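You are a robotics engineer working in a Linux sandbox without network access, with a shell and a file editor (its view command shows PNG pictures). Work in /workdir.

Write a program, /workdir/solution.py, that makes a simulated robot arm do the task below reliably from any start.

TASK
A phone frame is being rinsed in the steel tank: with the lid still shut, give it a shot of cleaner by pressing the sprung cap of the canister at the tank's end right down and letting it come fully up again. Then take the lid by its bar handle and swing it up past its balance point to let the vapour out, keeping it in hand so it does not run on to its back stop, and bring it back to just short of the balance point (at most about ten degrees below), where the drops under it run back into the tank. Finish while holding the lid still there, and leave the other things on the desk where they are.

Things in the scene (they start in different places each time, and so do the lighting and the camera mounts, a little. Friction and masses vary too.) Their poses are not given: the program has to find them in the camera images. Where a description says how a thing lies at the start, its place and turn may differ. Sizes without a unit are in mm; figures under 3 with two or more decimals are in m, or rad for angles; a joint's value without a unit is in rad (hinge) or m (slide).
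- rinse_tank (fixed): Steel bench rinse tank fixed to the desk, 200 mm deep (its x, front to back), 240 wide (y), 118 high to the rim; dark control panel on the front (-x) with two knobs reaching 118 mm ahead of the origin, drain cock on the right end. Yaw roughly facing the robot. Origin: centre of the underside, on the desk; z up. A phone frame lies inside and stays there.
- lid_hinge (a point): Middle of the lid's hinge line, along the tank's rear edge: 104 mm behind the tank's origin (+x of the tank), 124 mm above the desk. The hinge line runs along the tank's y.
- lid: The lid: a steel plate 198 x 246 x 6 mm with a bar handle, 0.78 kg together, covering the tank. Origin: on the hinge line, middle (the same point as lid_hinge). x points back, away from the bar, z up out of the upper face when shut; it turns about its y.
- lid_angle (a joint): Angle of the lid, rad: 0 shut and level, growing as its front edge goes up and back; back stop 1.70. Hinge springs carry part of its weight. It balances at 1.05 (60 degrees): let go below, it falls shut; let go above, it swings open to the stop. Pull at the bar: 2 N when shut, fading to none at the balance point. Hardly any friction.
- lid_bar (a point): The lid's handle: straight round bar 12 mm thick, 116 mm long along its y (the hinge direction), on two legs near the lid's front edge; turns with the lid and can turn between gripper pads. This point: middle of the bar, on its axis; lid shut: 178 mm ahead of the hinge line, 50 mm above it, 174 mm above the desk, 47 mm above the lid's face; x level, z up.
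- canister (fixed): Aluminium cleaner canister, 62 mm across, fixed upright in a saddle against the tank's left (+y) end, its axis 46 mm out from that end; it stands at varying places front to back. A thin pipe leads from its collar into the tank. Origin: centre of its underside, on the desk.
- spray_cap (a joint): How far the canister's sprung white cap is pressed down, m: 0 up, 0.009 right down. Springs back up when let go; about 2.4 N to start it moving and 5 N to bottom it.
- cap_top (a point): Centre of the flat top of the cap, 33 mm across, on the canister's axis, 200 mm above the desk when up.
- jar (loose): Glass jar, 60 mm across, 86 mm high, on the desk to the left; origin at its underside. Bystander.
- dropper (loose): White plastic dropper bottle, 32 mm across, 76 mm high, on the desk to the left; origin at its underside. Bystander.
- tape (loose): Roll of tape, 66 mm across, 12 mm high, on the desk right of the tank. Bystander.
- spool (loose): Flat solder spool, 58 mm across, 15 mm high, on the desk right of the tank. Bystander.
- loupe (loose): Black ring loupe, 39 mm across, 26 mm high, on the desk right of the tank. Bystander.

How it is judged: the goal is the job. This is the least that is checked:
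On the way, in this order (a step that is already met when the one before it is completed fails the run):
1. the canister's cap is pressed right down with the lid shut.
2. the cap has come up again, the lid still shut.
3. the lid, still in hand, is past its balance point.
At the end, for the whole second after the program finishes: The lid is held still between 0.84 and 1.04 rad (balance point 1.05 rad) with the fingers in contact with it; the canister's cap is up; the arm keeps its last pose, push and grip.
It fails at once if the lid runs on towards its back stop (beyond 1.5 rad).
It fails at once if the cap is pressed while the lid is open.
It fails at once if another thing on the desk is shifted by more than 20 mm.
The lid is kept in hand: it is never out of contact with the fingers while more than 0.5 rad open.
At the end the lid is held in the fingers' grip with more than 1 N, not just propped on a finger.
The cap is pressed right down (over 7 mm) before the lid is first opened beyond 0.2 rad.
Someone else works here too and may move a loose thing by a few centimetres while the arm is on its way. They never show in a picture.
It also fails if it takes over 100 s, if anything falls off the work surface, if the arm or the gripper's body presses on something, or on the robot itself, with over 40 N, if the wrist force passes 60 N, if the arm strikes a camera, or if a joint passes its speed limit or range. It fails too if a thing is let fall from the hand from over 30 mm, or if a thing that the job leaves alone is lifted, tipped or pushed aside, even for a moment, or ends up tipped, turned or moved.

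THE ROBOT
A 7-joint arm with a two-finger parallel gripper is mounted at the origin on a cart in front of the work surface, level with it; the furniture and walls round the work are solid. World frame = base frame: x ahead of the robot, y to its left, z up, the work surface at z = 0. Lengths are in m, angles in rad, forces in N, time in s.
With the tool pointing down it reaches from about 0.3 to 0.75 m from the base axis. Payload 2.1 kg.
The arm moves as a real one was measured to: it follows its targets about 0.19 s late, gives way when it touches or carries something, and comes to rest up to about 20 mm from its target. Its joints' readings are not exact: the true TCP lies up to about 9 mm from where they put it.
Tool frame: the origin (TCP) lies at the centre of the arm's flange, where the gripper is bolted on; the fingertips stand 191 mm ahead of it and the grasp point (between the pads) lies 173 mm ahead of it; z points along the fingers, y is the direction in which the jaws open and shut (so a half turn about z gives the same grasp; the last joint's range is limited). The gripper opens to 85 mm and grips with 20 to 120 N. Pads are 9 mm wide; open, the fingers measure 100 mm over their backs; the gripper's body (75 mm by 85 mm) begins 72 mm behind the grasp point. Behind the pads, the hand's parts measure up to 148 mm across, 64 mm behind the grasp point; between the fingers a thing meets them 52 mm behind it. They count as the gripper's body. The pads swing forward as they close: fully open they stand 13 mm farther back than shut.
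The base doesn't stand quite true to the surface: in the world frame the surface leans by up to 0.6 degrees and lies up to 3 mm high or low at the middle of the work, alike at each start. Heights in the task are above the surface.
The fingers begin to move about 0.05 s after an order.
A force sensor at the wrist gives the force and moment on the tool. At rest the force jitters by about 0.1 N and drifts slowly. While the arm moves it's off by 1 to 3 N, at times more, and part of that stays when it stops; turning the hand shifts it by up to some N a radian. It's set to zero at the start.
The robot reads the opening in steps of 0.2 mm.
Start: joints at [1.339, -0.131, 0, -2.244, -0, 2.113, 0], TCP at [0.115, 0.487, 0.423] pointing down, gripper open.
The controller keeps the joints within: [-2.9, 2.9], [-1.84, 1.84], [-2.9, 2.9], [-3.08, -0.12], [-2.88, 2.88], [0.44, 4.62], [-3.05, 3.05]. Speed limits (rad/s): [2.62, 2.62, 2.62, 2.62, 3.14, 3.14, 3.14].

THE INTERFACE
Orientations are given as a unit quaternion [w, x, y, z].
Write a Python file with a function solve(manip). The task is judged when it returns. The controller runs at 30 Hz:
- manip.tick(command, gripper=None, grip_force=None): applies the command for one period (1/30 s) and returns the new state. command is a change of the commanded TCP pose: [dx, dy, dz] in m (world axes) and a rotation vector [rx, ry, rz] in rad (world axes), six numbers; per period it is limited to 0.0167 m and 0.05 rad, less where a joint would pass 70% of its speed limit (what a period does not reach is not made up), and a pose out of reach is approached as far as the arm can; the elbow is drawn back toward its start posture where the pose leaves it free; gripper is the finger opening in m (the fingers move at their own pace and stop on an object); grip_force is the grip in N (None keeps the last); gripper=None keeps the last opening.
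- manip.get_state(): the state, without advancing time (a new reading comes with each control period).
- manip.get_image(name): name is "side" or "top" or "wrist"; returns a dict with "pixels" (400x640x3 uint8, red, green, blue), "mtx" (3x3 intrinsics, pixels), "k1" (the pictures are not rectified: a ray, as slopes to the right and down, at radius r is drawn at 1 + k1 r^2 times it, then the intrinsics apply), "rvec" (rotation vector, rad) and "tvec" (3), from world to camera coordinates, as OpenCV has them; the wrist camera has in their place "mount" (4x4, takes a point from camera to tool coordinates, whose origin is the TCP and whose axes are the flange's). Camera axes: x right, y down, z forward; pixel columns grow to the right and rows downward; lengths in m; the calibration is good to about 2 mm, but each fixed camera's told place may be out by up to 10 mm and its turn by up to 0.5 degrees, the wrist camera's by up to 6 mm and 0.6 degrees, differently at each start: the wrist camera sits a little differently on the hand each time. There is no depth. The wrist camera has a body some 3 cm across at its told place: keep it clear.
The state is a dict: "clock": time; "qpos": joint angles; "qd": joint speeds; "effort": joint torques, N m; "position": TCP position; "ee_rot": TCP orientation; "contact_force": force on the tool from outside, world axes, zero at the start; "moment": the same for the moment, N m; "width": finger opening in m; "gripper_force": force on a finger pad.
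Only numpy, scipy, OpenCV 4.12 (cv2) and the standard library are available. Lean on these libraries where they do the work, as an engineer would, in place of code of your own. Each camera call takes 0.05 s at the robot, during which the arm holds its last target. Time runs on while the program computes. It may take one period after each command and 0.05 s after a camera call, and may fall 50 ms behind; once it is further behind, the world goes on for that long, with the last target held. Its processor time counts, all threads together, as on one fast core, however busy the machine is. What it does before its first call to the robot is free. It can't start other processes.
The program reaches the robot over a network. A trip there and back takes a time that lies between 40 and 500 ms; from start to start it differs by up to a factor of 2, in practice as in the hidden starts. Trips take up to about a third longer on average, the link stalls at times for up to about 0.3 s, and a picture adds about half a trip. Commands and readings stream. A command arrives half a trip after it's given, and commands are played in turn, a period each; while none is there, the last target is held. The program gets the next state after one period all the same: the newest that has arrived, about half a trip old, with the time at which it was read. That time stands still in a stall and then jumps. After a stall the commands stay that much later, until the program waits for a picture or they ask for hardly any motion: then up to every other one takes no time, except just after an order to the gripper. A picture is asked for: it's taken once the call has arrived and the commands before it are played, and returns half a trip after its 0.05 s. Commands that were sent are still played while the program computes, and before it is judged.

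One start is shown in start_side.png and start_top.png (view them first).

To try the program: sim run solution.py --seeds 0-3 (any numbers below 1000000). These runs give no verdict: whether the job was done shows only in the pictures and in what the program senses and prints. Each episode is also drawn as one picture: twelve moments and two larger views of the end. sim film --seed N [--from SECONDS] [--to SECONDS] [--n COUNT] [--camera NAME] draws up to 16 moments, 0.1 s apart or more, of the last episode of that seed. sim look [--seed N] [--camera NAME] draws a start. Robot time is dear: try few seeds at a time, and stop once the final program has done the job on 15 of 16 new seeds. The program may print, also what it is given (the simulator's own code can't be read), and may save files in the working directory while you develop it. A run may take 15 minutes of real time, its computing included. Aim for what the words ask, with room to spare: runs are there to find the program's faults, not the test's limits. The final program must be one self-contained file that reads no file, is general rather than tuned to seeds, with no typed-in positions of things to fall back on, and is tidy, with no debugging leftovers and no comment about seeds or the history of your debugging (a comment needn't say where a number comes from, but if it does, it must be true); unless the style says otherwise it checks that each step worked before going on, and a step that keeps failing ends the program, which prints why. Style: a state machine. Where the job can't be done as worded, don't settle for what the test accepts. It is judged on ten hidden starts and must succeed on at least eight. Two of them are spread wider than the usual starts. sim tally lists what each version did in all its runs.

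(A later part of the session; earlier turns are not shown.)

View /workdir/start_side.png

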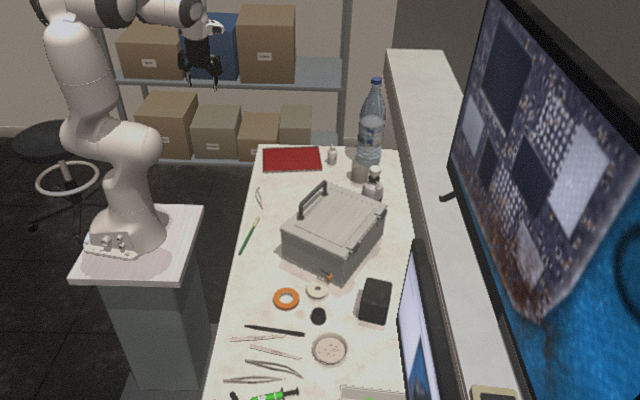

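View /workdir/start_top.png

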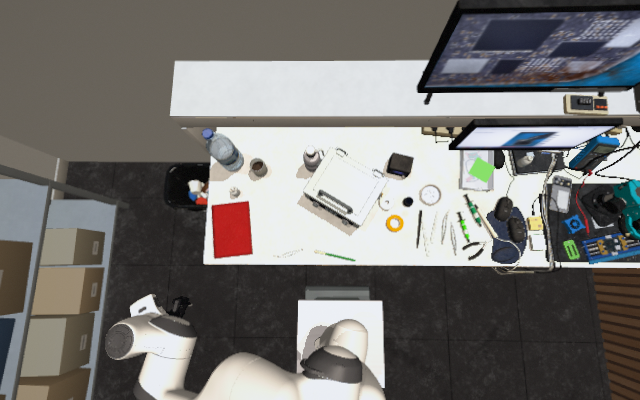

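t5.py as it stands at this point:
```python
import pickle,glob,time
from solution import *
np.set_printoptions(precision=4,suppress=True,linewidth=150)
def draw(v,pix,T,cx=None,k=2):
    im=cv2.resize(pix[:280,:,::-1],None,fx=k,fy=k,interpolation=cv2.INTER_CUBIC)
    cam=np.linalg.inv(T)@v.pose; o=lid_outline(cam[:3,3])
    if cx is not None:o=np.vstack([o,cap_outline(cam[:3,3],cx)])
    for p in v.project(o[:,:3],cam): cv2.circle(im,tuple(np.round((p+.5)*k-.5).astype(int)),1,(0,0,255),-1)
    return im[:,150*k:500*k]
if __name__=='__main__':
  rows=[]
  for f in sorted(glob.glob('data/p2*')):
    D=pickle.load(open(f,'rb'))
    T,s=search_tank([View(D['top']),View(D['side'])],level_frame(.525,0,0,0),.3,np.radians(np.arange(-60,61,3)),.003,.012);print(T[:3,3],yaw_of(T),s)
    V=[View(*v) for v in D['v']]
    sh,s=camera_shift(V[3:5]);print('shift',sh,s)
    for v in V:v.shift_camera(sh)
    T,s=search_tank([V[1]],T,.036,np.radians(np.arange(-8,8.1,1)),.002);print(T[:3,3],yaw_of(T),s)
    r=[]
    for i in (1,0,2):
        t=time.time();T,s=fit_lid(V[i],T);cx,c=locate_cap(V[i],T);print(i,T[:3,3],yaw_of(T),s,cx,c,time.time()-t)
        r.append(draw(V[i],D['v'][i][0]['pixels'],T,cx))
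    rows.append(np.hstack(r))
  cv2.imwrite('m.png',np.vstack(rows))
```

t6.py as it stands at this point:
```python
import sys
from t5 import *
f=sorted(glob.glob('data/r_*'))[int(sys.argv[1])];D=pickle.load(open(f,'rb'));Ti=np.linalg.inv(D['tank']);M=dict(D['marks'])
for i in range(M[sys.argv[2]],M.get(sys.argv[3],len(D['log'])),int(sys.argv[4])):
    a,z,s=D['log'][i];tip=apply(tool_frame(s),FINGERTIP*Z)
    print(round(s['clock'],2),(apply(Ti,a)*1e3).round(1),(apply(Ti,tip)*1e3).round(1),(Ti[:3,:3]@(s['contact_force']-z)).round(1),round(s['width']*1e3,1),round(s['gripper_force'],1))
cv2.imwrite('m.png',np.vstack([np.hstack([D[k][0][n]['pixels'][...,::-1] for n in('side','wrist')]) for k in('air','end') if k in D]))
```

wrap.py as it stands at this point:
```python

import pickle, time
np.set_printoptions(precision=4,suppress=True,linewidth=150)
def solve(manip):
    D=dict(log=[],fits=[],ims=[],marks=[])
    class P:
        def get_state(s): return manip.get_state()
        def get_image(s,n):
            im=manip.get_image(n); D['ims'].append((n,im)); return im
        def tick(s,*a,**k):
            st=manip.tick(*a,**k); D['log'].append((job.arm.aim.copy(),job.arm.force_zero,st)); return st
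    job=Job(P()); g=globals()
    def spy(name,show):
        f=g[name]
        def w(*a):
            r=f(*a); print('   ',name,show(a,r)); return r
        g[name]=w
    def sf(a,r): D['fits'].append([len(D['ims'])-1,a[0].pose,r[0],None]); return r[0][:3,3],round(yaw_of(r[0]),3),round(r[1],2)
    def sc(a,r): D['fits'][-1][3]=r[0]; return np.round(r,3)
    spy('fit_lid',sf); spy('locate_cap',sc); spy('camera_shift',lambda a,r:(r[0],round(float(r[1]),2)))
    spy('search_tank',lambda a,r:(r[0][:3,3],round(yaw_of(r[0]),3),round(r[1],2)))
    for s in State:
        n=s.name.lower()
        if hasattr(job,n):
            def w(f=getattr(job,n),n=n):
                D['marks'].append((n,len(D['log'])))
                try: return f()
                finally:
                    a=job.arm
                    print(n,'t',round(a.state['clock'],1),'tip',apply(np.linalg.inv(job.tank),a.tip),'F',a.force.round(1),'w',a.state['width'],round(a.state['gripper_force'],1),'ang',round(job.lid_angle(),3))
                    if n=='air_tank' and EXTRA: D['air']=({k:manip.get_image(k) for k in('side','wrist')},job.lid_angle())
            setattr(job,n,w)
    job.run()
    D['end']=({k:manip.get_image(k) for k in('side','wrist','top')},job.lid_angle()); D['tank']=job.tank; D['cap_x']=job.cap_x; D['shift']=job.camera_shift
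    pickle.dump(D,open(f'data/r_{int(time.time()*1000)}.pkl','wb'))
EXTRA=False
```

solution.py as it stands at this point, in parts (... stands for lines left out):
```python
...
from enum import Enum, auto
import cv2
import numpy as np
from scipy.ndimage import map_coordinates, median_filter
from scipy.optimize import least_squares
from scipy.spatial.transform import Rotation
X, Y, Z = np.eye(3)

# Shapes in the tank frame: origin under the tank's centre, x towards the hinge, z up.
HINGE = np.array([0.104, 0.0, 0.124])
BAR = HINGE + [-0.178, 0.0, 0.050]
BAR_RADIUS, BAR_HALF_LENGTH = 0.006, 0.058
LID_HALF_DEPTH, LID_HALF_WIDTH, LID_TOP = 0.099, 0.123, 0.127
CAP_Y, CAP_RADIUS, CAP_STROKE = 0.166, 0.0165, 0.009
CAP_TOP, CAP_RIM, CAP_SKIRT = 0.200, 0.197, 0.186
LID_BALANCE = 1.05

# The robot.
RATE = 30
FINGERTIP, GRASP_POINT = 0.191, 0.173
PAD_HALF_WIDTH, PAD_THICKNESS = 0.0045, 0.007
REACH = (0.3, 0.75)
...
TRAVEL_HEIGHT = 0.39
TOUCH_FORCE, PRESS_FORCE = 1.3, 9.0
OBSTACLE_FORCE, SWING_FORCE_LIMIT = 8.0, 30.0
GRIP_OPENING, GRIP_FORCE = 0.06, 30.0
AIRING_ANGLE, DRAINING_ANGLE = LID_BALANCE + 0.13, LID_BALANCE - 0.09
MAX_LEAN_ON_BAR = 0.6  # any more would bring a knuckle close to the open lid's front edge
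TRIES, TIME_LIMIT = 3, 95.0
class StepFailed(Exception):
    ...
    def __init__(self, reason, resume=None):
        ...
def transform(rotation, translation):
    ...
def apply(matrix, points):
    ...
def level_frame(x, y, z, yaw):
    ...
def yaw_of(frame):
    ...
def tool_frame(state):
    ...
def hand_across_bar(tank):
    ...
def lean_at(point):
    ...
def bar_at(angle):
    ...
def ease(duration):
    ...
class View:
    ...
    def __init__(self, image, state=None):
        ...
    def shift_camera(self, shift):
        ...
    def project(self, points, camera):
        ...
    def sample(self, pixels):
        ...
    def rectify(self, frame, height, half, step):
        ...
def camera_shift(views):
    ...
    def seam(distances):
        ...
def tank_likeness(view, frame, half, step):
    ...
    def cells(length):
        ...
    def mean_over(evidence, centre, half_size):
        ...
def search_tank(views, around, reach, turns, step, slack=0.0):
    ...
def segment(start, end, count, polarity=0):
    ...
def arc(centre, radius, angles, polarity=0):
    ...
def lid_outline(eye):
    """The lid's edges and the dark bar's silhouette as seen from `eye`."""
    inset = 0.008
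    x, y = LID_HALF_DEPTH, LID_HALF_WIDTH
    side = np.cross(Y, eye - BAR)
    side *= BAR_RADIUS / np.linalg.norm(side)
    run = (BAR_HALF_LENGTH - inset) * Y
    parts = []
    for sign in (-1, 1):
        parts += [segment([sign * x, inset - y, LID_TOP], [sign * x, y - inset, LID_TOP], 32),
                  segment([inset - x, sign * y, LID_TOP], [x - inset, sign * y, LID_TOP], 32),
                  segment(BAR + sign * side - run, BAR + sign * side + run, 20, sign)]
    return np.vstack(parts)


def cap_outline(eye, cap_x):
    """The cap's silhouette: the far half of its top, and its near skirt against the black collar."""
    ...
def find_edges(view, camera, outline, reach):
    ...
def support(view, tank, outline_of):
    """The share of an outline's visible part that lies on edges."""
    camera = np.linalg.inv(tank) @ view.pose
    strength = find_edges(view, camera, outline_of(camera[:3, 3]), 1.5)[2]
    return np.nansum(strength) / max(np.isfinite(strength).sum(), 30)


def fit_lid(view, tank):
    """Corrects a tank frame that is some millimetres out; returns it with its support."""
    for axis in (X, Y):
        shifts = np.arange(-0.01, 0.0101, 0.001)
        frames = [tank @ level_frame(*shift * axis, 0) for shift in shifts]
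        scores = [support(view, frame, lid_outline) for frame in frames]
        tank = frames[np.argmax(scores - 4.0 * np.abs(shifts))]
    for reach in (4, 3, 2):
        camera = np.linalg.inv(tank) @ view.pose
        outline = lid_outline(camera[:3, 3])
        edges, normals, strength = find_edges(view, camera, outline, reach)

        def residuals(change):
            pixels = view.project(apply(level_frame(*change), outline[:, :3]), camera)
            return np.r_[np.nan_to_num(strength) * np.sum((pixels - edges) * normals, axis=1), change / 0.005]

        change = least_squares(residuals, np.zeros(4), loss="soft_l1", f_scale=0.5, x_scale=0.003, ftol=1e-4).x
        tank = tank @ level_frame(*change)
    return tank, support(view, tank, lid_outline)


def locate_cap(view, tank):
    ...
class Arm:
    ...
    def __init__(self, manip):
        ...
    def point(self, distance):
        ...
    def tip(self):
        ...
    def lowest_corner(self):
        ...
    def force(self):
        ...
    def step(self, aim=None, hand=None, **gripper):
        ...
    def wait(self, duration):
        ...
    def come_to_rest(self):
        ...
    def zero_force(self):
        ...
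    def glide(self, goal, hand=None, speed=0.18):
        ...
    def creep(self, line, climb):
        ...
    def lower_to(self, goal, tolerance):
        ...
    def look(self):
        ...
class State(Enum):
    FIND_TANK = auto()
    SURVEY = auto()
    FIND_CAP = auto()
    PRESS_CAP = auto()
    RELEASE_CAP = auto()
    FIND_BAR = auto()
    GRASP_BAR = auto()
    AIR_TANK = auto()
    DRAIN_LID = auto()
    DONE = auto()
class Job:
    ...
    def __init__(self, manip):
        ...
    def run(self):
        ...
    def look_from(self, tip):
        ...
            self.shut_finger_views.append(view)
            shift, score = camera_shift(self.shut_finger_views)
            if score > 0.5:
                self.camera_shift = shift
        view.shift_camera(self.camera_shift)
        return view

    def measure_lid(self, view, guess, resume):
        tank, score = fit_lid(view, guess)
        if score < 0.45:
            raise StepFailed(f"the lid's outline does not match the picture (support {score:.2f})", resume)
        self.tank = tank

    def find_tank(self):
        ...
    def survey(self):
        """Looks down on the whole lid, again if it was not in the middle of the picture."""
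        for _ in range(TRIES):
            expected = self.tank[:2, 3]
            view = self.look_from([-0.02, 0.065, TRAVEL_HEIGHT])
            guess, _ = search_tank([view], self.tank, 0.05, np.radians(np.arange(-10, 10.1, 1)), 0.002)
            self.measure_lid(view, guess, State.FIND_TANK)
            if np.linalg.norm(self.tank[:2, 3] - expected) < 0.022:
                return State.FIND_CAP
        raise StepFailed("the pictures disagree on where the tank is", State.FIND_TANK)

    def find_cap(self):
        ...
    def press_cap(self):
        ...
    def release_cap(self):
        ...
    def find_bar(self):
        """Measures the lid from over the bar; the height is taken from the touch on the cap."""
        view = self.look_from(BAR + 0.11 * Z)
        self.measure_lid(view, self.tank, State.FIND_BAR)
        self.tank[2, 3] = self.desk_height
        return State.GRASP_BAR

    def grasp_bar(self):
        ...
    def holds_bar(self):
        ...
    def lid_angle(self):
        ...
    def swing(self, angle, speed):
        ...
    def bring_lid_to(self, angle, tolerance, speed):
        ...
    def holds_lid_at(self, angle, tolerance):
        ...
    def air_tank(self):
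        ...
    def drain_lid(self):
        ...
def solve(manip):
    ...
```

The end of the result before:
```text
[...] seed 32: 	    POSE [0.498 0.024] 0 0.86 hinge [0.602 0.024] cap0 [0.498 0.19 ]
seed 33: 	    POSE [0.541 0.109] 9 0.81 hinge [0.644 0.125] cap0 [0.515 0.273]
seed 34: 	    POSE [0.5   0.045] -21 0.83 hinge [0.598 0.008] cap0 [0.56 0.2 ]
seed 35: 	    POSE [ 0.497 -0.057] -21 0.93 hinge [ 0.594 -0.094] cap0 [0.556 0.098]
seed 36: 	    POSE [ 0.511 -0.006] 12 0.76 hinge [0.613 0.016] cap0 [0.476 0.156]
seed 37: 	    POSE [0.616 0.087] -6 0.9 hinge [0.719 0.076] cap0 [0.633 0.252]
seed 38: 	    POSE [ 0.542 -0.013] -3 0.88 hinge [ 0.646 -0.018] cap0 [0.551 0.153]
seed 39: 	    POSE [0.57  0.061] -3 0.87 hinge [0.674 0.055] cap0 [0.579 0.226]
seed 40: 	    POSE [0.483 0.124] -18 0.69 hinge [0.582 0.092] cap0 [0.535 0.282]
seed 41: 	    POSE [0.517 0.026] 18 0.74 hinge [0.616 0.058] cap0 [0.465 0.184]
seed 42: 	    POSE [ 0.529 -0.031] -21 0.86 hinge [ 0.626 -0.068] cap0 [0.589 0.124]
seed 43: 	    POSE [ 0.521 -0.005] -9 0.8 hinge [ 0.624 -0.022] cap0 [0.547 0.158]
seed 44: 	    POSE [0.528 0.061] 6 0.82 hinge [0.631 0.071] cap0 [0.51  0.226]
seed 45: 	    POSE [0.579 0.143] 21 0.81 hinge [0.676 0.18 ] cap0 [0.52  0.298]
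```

```bash
cd /workdir; cat > t10.py <<'E'
from t5 import *
import sys
for f in sorted(glob.glob('data/r_*'))[-int(sys.argv[1]):]:
    D=pickle.load(open(f,'rb'))
    i,pose,T0,_=D['fits'][0]; v=View(D['ims'][i][1],D['log'][0][2]); v.pose=pose; T=T0.copy();T[2,3]=0;W=[];A=[]
    for t in np.radians(np.arange(-10,10.1,1)):
        m=tank_likeness(v,T@level_frame(0,0,0,t),111,.002)[71:152,71:152].copy(); 
        A.append(m[34:47,34:47].max())
        m[34:47,34:47]=0
        _,s,_,l=cv2.minMaxLoc(m); W.append((s,*((np.array(l)-40)*.002),t))
    w=max(W); T2,s2=fit_lid(v,T@level_frame(w[1],w[2],0,w[3]))
    print(round(max(A),2),np.round(w,3),'fine: true',round(support(v,T0,lid_outline),2),'alt',round(s2,2),(np.linalg.inv(T0)@T2)[:3,3])
E
python3 t10.py 7; cat solution.py wrap.py | sed 's/^EXTRA=False/EXTRA=True/' > dev.py; sim run dev.py --seeds 100,37,24 | grep -v -e search_tank -e camera_shift; python3 t7.py 3
```

```text
0.94 [0.673 0.    0.014 0.   ] fine: true 0.92 alt 0.92 [-0.0001  0.0001 -0.0002]
0.93 [0.656 0.002 0.014 0.   ] fine: true 0.93 alt 0.93 [-0.      0.     -0.0003]
0.89 [0.651 0.002 0.014 0.   ] fine: true 0.91 alt 0.91 [-0.     -0.     -0.0001]
0.94 [ 0.649  0.     0.014 -0.035] fine: true 0.93 alt 0.93 [0.     0.0001 0.0001]
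0.83 [ 0.627 -0.002  0.014 -0.087] fine: true 0.92 alt 0.77 [-0.001   0.0027  0.003 ]
0.74 [0.613 0.002 0.014 0.017] fine: true 0.81 alt 0.81 [ 0.0002 -0.0002  0.0004]
0.91 [ 0.687  0.002 -0.014 -0.017] fine: true 0.87 alt 0.89 [ 0.0003 -0.0014  0.0028]
seed 100: ran (54.9 s, 0.61 s of it while the program computed)
  peaks (forces smoothed over 0.04 s; joint_speed as a share of its limit): {'wrist_N': 15.53, 'joint_speed': 0.18}
  printed:
    find_tank t 1.1 tip [-0.5154  0.3422  0.3189] F [ 0.3  0.2 -0.4] w 0.0 0.0 ang 0.057
        fit_lid (array([0.602 , 0.104 , 0.0093]), np.float64(-0.102), np.float64(0.94))
    survey t 7.9 tip [-0.031   0.0564  0.3754] F [ 0.2 -0.1  0. ] w 0.0 0.0 ang 0.829
        fit_lid (array([0.6038, 0.1086, 0.0098]), np.float64(-0.098), np.float64(0.93))
        locate_cap [0.028 0.924]
        fit_lid (array([0.6036, 0.1095, 0.0089]), np.float64(-0.097), np.float64(0.93))
        locate_cap [0.027 0.912]
    find_cap t 12.9 tip [0.0253 0.1713 0.2771] F [0.1 0.  0.3] w 0.0 0.0 ang 0.83
    press_cap t 22.2 tip [0.0334 0.1679 0.1946] F [-7.7 -2.4 13.1] w 0.0 6.6 ang 0.568
    Cap pressed to its stop; it rose again by 10.0 mm.
    release_cap t 26.7 tip [0.0386 0.1701 0.2118] F [-0.1  0.2 -0.5] w 0.0 0.0 ang 0.687
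        fit_lid (array([0.6014, 0.1066, 0.0067]), np.float64(-0.102), np.float64(0.94))
    find_bar t 30.6 tip [-0.0633  0.0049  0.2782] F [ 0.4  0.1 -0.7] w 0.0 0.0 ang 0.525
    grasp_bar t 36.5 tip [-0.0742  0.      0.1542] F [-1.9 -0.6  4.1] w 0.009815 34.6 ang -0.009
    Airing with the lid at 1.17 rad.
    air_tank t 45.1 tip [0.0911 0.0005 0.2936] F [-2.9 -0.3  4.6] w 0.009815 35.3 ang 1.171
    drain_lid t 51.7 tip [0.0544 0.0012 0.2851] F [-0.3 -1.9  5.5] w 0.009815 35.0 ang 0.969
    Done: holding the lid at 0.97 rad.
seed 37: ran (56.09 s, 0.51 s of it while the program computed)
  peaks (forces smoothed over 0.04 s; joint_speed as a share of its limit): {'wrist_N': 14.7, 'joint_speed': 0.17}
  printed:
    find_tank t 1.1 tip [-0.5393  0.3482  0.309 ] F [ 0.   0.2 -0.1] w 0.0 0.0 ang 0.032
        fit_lid (array([0.6174, 0.0808, 0.0063]), np.float64(-0.083), np.float64(0.95))
    survey t 8.1 tip [-0.0289  0.0693  0.3787] F [-0.  -0.4 -0.5] w 0.0 0.0 ang 0.835
        fit_lid (array([0.6189, 0.0853, 0.0066]), np.float64(-0.08), np.float64(0.94))
        locate_cap [-0.033  0.774]
        fit_lid (array([0.6195, 0.0862, 0.0065]), np.float64(-0.073), np.float64(0.93))
        locate_cap [-0.031  0.899]
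    find_cap t 13.5 tip [-0.0341  0.1687  0.2758] F [-0.  -0.4 -0.5] w 0.0 0.0 ang 0.602
    press_cap t 23.2 tip [-0.0243  0.1665  0.1946] F [-5.  -2.  13.4] w 0.0 6.7 ang 0.319
    Cap pressed to its stop; it rose again by 10.0 mm.
    release_cap t 27.8 tip [-0.0191  0.1695  0.212 ] F [ 0.   0.  -0.6] w 0.0 0.0 ang 0.423
        fit_lid (array([0.6155, 0.0813, 0.003 ]), np.float64(-0.087), np.float64(0.94))
    find_bar t 31.7 tip [-0.0617  0.0057  0.2761] F [-0.1  0.2  0.4] w 0.0 0.0 ang 0.524
    grasp_bar t 37.4 tip [-0.0743  0.      0.1535] F [-1.8 -0.7  4.5] w 0.009966000000000001 34.9 ang -0.013
    Airing with the lid at 1.18 rad.
    air_tank t 46.0 tip [0.0919 0.0008 0.2932] F [-1.8 -0.3  1.6] w 0.009966000000000001 35.4 ang 1.176
    drain_lid t 52.7 tip [0.0552 0.0015 0.2848] F [ 0.6 -1.2  2.9] w 0.009966000000000001 35.2 ang 0.972
    Done: holding the lid at 0.97 rad.
seed 24: ran (57.12 s, 0.57 s of it while the program computed)
  peaks (forces smoothed over 0.04 s; joint_speed as a share of its limit): {'wrist_N': 16.01, 'joint_speed': 0.22}
  printed:
    find_tank t 1.1 tip [-0.5732  0.2865  0.2798] F [ 0.1 -0.  -0.3] w 0.0 0.0 ang -0.023
        fit_lid (array([0.6079, 0.0725, 0.0056]), np.float64(-0.197), np.float64(0.8))
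    survey t 8.8 tip [-0.0334  0.0542  0.3796] F [-0.1 -0.  -0.3] w 0.0 0.0 ang 0.825
        fit_lid (array([0.6069, 0.0719, 0.0008]), np.float64(-0.212), np.float64(0.8))
        locate_cap [-0.032  0.829]
        fit_lid (array([ 0.6071,  0.0734, -0.0055]), np.float64(-0.211), np.float64(0.83))
        locate_cap [-0.033  0.667]
    find_cap t 14.6 tip [-0.0333  0.1677  0.2823] F [-0.2 -0.1 -0.6] w 0.0 0.0 ang 0.619
    press_cap t 22.8 tip [-0.0255  0.1682  0.207 ] F [-5.8 -2.5 14.9] w 0.0 7.4 ang 0.372
    Cap pressed to its stop; it rose again by 9.9 mm.
    release_cap t 27.6 tip [-0.0219  0.171   0.2242] F [-0.1  0.   0.2] w 0.0 0.0 ang 0.462
        fit_lid (array([ 0.6041,  0.0706, -0.0064]), np.float64(-0.199), np.float64(0.83))
    find_bar t 31.5 tip [-0.063   0.0068  0.2642] F [ 0.2 -0.1  0.6] w 0.0 0.0 ang 0.484
    grasp_bar t 36.8 tip [-0.0743 -0.0001  0.1516] F [-2.2 -0.4  4.8] w 0.009966000000000001 35.3 ang -0.023
    Airing with the lid at 1.19 rad.
    air_tank t 45.7 tip [ 0.0943 -0.0015  0.2922] F [-2.9 -0.4  2.8] w 0.009966000000000001 35.4 ang 1.188
    drain_lid t 53.3 tip [ 0.0542 -0.0005  0.283 ] F [-0.2 -2.4  4. ] w 0.009966000000000001 35.0 ang 0.964
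    Done: holding the lid at 0.96 rad.
seed 24 drawn, picture: /workdir/pics/film_57_24.png
seed 37 drawn, picture: /workdir/pics/film_57_37.png
seed 100 drawn, picture: /workdir/pics/film_57_100.png
3 run
0483 [0.615 0.081] -0.09 air: arm 1.176 side 1.450 (0.75) wrist 1.176 (0.96) barz 170 end: arm 0.972 side 0.960 (0.82) wrist 0.980 (0.95) barz 171 | down 9.7 up 10.0 Fmax 13.5 | z touch-vision 2.4 dx grasp -0.6
2851 [0.601 0.107] -0.1 air: arm 1.171 side 1.170 (0.78) wrist 1.173 (0.94) barz 168 end: arm 0.969 side 0.915 (0.72) wrist 0.981 (0.93) barz 169 | down 9.9 up 10.0 Fmax 13.3 | z touch-vision 0.7 dx grasp -0.4
5380 [0.603 0.071] -0.2 air: arm 1.188 side 1.185 (0.79) wrist 1.186 (0.93) barz 175 end: arm 0.964 side 0.940 (0.82) wrist 0.964 (0.94) barz 167 | down 9.9 up 9.9 Fmax 15.0 | z touch-vision 14.4 dx grasp -1.0
```

View /workdir/m0.png

```bash
cd /workdir; python3 - <<'E'
from t5 import *
F=sorted(glob.glob('data/r_*'))
D=pickle.load(open(F[-1],'rb'));o=[]
for i,pose,T,cx in D['fits'][2:4]:
    v=View(D['ims'][i][1],D['log'][0][2]);v.pose=pose;o.append(draw(v,D['ims'][i][1]['pixels'],T,cx,2))
p=[]
for f in F[-3:-1]:
    D=pickle.load(open(f,'rb')); p.append(cv2.resize(D['air'][0]['side']['pixels'][40:264,220:500,::-1],(700,560),interpolation=cv2.INTER_CUBIC))
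cv2.imwrite('m1.png',np.vstack([np.hstack(o),np.hstack(p)]))
E
python3 t6.py -3 air_tank drain_lid 12
```

View /workdir/m1.png

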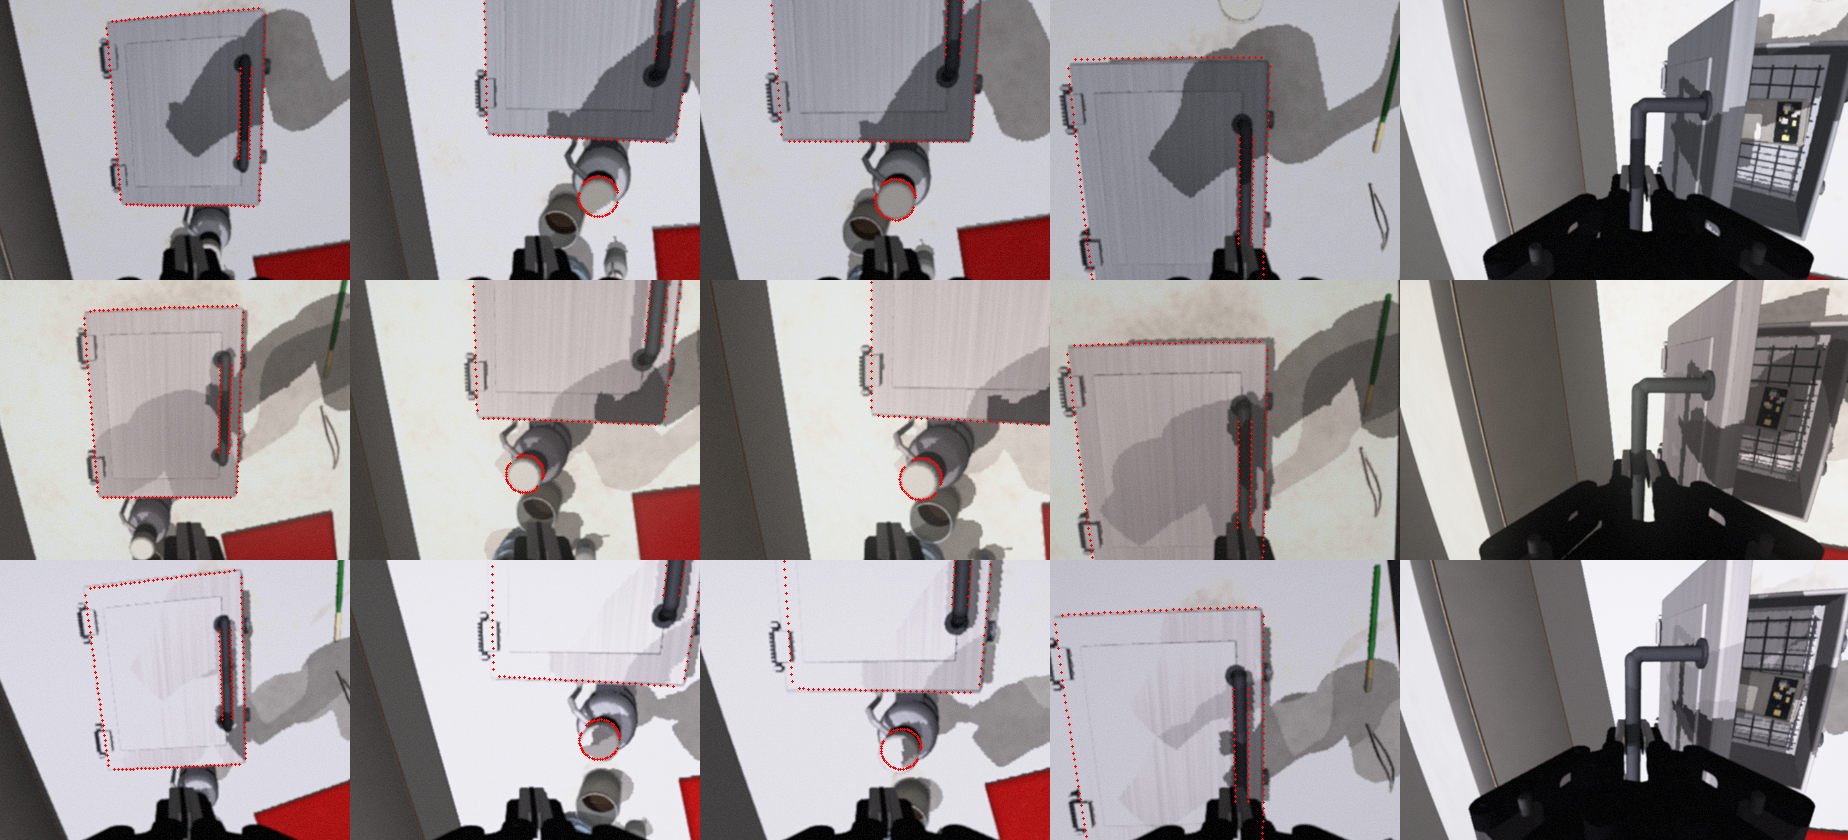

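```text
37.38 [-70.    1.5 153.1] [-74.3   0.  153.5] [-1.9 -0.8  4.4] 10.0 34.9
37.78 [-69.4   1.5 155.2] [-74.3   0.1 153.6] [-2.  -0.9  4.6] 10.0 34.9
38.2 [-67.5   1.5 161.3] [-74.3   0.1 153.5] [-1.9 -0.7  4.4] 10.0 34.9
38.58 [-63.9   1.5 171.1] [-74.2   0.1 153.7] [-1.6 -0.6  2.7] 10.0 34.7
38.98 [-57.2   1.5 183.9] [-73.9   0.1 154.2] [-4.1 -1.  -0.4] 10.0 34.4
39.38 [-47.7   1.5 199. ] [-71.8   0.2 161. ] [-4.3 -1.7 -2.2] 10.0 34.3
39.8 [-35.4   1.5 215.3] [-66.    0.3 176.2] [-5.5 -1.6 -3.1] 10.0 33.8
40.2 [-20.2   1.5 231.7] [-57.8   0.4 192.7] [-8.  -1.9  0.4] 10.0 33.3
40.6 [ -2.7   1.5 247.1] [-46.8   0.7 211.2] [-11.   -2.5   2.6] 10.0 33.0
40.98 [ 16.3   1.5 260.7] [-32.    0.8 231.2] [-13.8  -1.8   5.8] 9.8 32.6
41.37 [ 35.8   1.5 271.8] [-10.    0.9 252.9] [-9.5 -2.8  5.7] 10.0 32.3
41.79 [ 53.4   1.5 279.4] [ 14.1   1.3 268.6] [-5.6 -0.8  2. ] 10.0 33.1
42.19 [ 69.1   1.5 284.5] [ 28.5   1.4 275.9] [-5.  -0.6  1.6] 10.0 33.7
42.54 [ 82.2   1.5 287.6] [ 43.4   1.3 282.1] [-3.7 -0.6  2.2] 10.0 34.1
42.99 [ 91.8   1.5 289.3] [ 64.2   1.1 288.5] [-3.3 -1.3  1.3] 10.0 34.7
43.34 [ 97.5   1.5 290. ] [ 76.6   1.  291.1] [-2.4 -1.2  2. ] 10.0 35.1
43.8 [ 99.    1.5 290.2] [ 86.9   1.  292.7] [-2.1 -1.8  2.2] 10.0 35.3
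44.17 [ 99.    1.5 290.2] [ 91.2   0.9 293.2] [-1.7 -1.6  1.9] 10.0 35.4
44.6 [ 99.    1.5 290.2] [ 91.8   0.9 293.3] [-1.9 -1.4  1.7] 10.0 35.4
44.98 [ 99.    1.5 290.2] [ 91.8   0.9 293.2] [-2.  -1.   1.9] 10.0 35.4
45.4 [ 99.    1.5 290.2] [ 91.8   0.8 293.2] [-1.8 -0.8  1.9] 10.0 35.4
45.76 [ 99.    1.5 290.2] [ 91.9   0.8 293.3] [-2.  -0.8  1.8] 10.0 35.4
```

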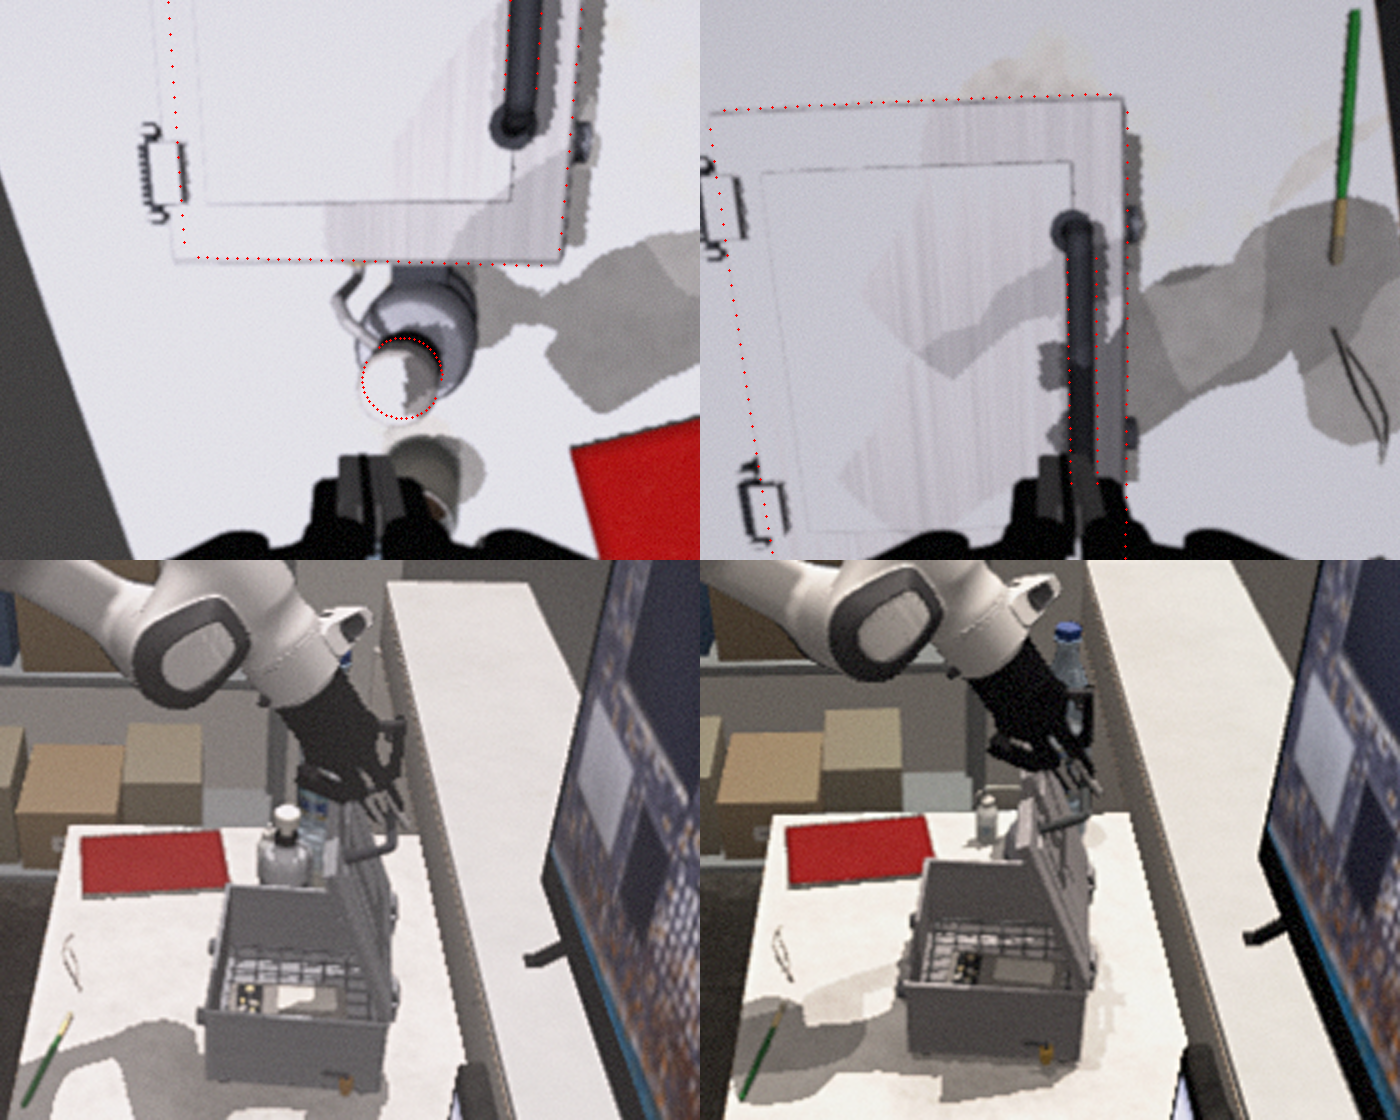

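```bash
cd /workdir; python3 - <<'E'
s=open('solution.py').read()
def rep(a,b,n=1):
    global s
    assert s.count(a)==n,(a,s.count(a)); s=s.replace(a,b)
rep("CAP_Y, CAP_RADIUS,","HINGE_PLATES = (0.052, 0.104)  # they cover the lid's back edge between these distances from its middle\nCAP_Y, CAP_RADIUS,")
rep("""sign * side + run, 20, sign)]
    return np.vstack(parts)
""","""sign * side + run, 20, sign)]
    outline = np.vstack(parts)
    off_centre = np.abs(outline[:, 1])
    covered = (outline[:, 0] > x - inset / 2) & (off_centre > HINGE_PLATES[0]) & (off_centre < HINGE_PLATES[1])
    return outline[~covered]
""")
rep('''def fit_lid(view, tank):
    """Corrects a tank frame that is some millimetres out; returns it with its support."""
''','''def fit_lid(view, tank, with_height):
    """Corrects a tank frame that is some millimetres out; returns it with its support."""
    free = np.array([1, 1, with_height, 1])
''')
rep("apply(level_frame(*change), outline","apply(level_frame(*change * free), outline")
rep("tank = tank @ level_frame(*change)","tank = tank @ level_frame(*change * free)")
rep("""guess, resume):
        tank, score = fit_lid(view, guess)""","""guess, resume, with_height=False):
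        tank, score = fit_lid(view, guess, with_height)""")
rep("self.measure_lid(view, guess, State.FIND_TANK)","self.measure_lid(view, guess, State.FIND_TANK, with_height=True)")
rep("""        view = self.look_from(BAR + 0.11 * Z)
        self.measure_lid(view, self.tank, State.FIND_BAR)
        self.tank[2, 3] = self.desk_height
        return""","""        view = self.look_from(BAR + 0.11 * Z)
        self.measure_lid(view, self.tank, State.FIND_BAR)
        self.tank[2, 3] = self.desk_height
        return""")
open('solution.py','w').write(s)
E
cat > t11.py <<'E'
from t5 import *
for f in sorted(glob.glob('data/r_*')):
    D=pickle.load(open(f,'rb')); o=[]
    for k,(i,pose,T0,cx) in enumerate(D['fits']):
        v=View(D['ims'][i][1],D['log'][0][2]); v.shift_camera(D['shift']); v.pose=pose
        if k==0:
            T=T0.copy();T[2,3]=0;T,_=search_tank([v],T,.05,np.radians(np.arange(-10,10.1,1))+.006,.002)
        T,s=fit_lid(v,T,k==0); e=(np.linalg.inv(T0)@T)[:3,3]*1e3
        t=f'{e.round(1)} {s:.2f}'
        if cx is not None:
            P=np.arange(-.099,.099,.001); S=np.array([support(v,T,lambda e:cap_outline(e,x)) for x in P]); c=P[S.argmax()]
            t+=f' cap {1e3*(c-cx):.0f} {S.max():.2f}/{S[abs(P-c)>.006].max():.2f}'
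        o.append(t)
    print(*o,'touch',round(1e3*(D['tank'][2,3]-T[2,3]),1),sep=' | ')
E
python3 t11.py
```

```text
[-0.   0.  -0.1] 0.96 | [ 0.1 -0.2  1.7] 0.97 cap 0 0.74/0.50 | [ 0.4 -0.2  1.8] 0.97 cap -1 0.74/0.44 | [0.  0.1 0.2] 0.97 | touch | -0.2
[-0.   0.  -0.2] 0.96 | [ 0.1 -0.1  0.8] 0.97 cap 1 0.75/0.45 | [ 0.  -0.   0.1] 0.99 cap 1 0.72/0.51 | [0.1 0.4 2.7] 0.99 | touch | -2.7
[-0.1 -0.  -0.2] 0.94 | [ 0.2 -0.2  1.6] 0.97 cap 0 0.83/0.54 | [ 0.4 -0.1  1.8] 0.97 cap -1 0.80/0.52 | [-0.1  0.3 -2.9] 0.97 | touch | 2.9
[ 0. -0. -0.] 0.97 | [ 0.1 -0.   0.6] 1.00 cap 0 0.96/0.59 | [ 0.  -0.   0.3] 0.98 cap 0 0.96/0.58 | [-0.   0.2  0.4] 0.97 | touch | -0.4
[-0.  -0.  -0.1] 0.97 | [-0.1  0.1 -1. ] 0.95 cap 1 0.71/0.39 | [0.1 0.  0.2] 0.98 cap 0 0.78/0.43 | [ 0.1  0.4 -5.3] 1.00 | touch | 5.3
[-0.1  0.1 -0.4] 0.85 | [-0.1  0.5 -1.5] 0.90 cap 2 0.89/0.63 | [0.5 0.8 0.5] 0.90 cap 1 0.90/0.53 | [ 0.   0.5 -0.9] 0.96 | touch | 0.9
[ 0.   0.1 -0.2] 0.91 | [-0.3  0.1 -1.6] 0.99 cap 0 1.00/0.68 | [-0.3  0.2 -2.2] 0.99 cap 0 0.95/0.63 | [ 0.1 -0.2 -1.6] 0.96 | touch | 1.6
[-0.  -0.  -0.2] 0.98 | [-0.   0.  -0.6] 0.98 cap 0 0.78/0.53 | [ 0.  -0.  -0.5] 0.98 cap 0 0.90/0.57 | [ 0.   0.6 -2.9] 0.98 | touch | 2.9
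[-0.   0.  -0.1] 0.97 | [-0.   0.1 -0.6] 0.98 cap 0 0.92/0.52 | [ 0.  -0.   0.4] 0.98 cap 1 0.91/0.52 | [ 0.1  0.4 -0.3] 0.98 | touch | 0.3
[ 0.1 -0.3  1.1] 0.83 | [ 0.6 -0.5  5.9] 0.86 cap -2 0.86/0.48 | [ 0.7 -1.4 12.2] 0.87 cap -2 0.74/0.46 | [ 0.8  2.5 -2.2] 0.86 | touch | 2.2
```

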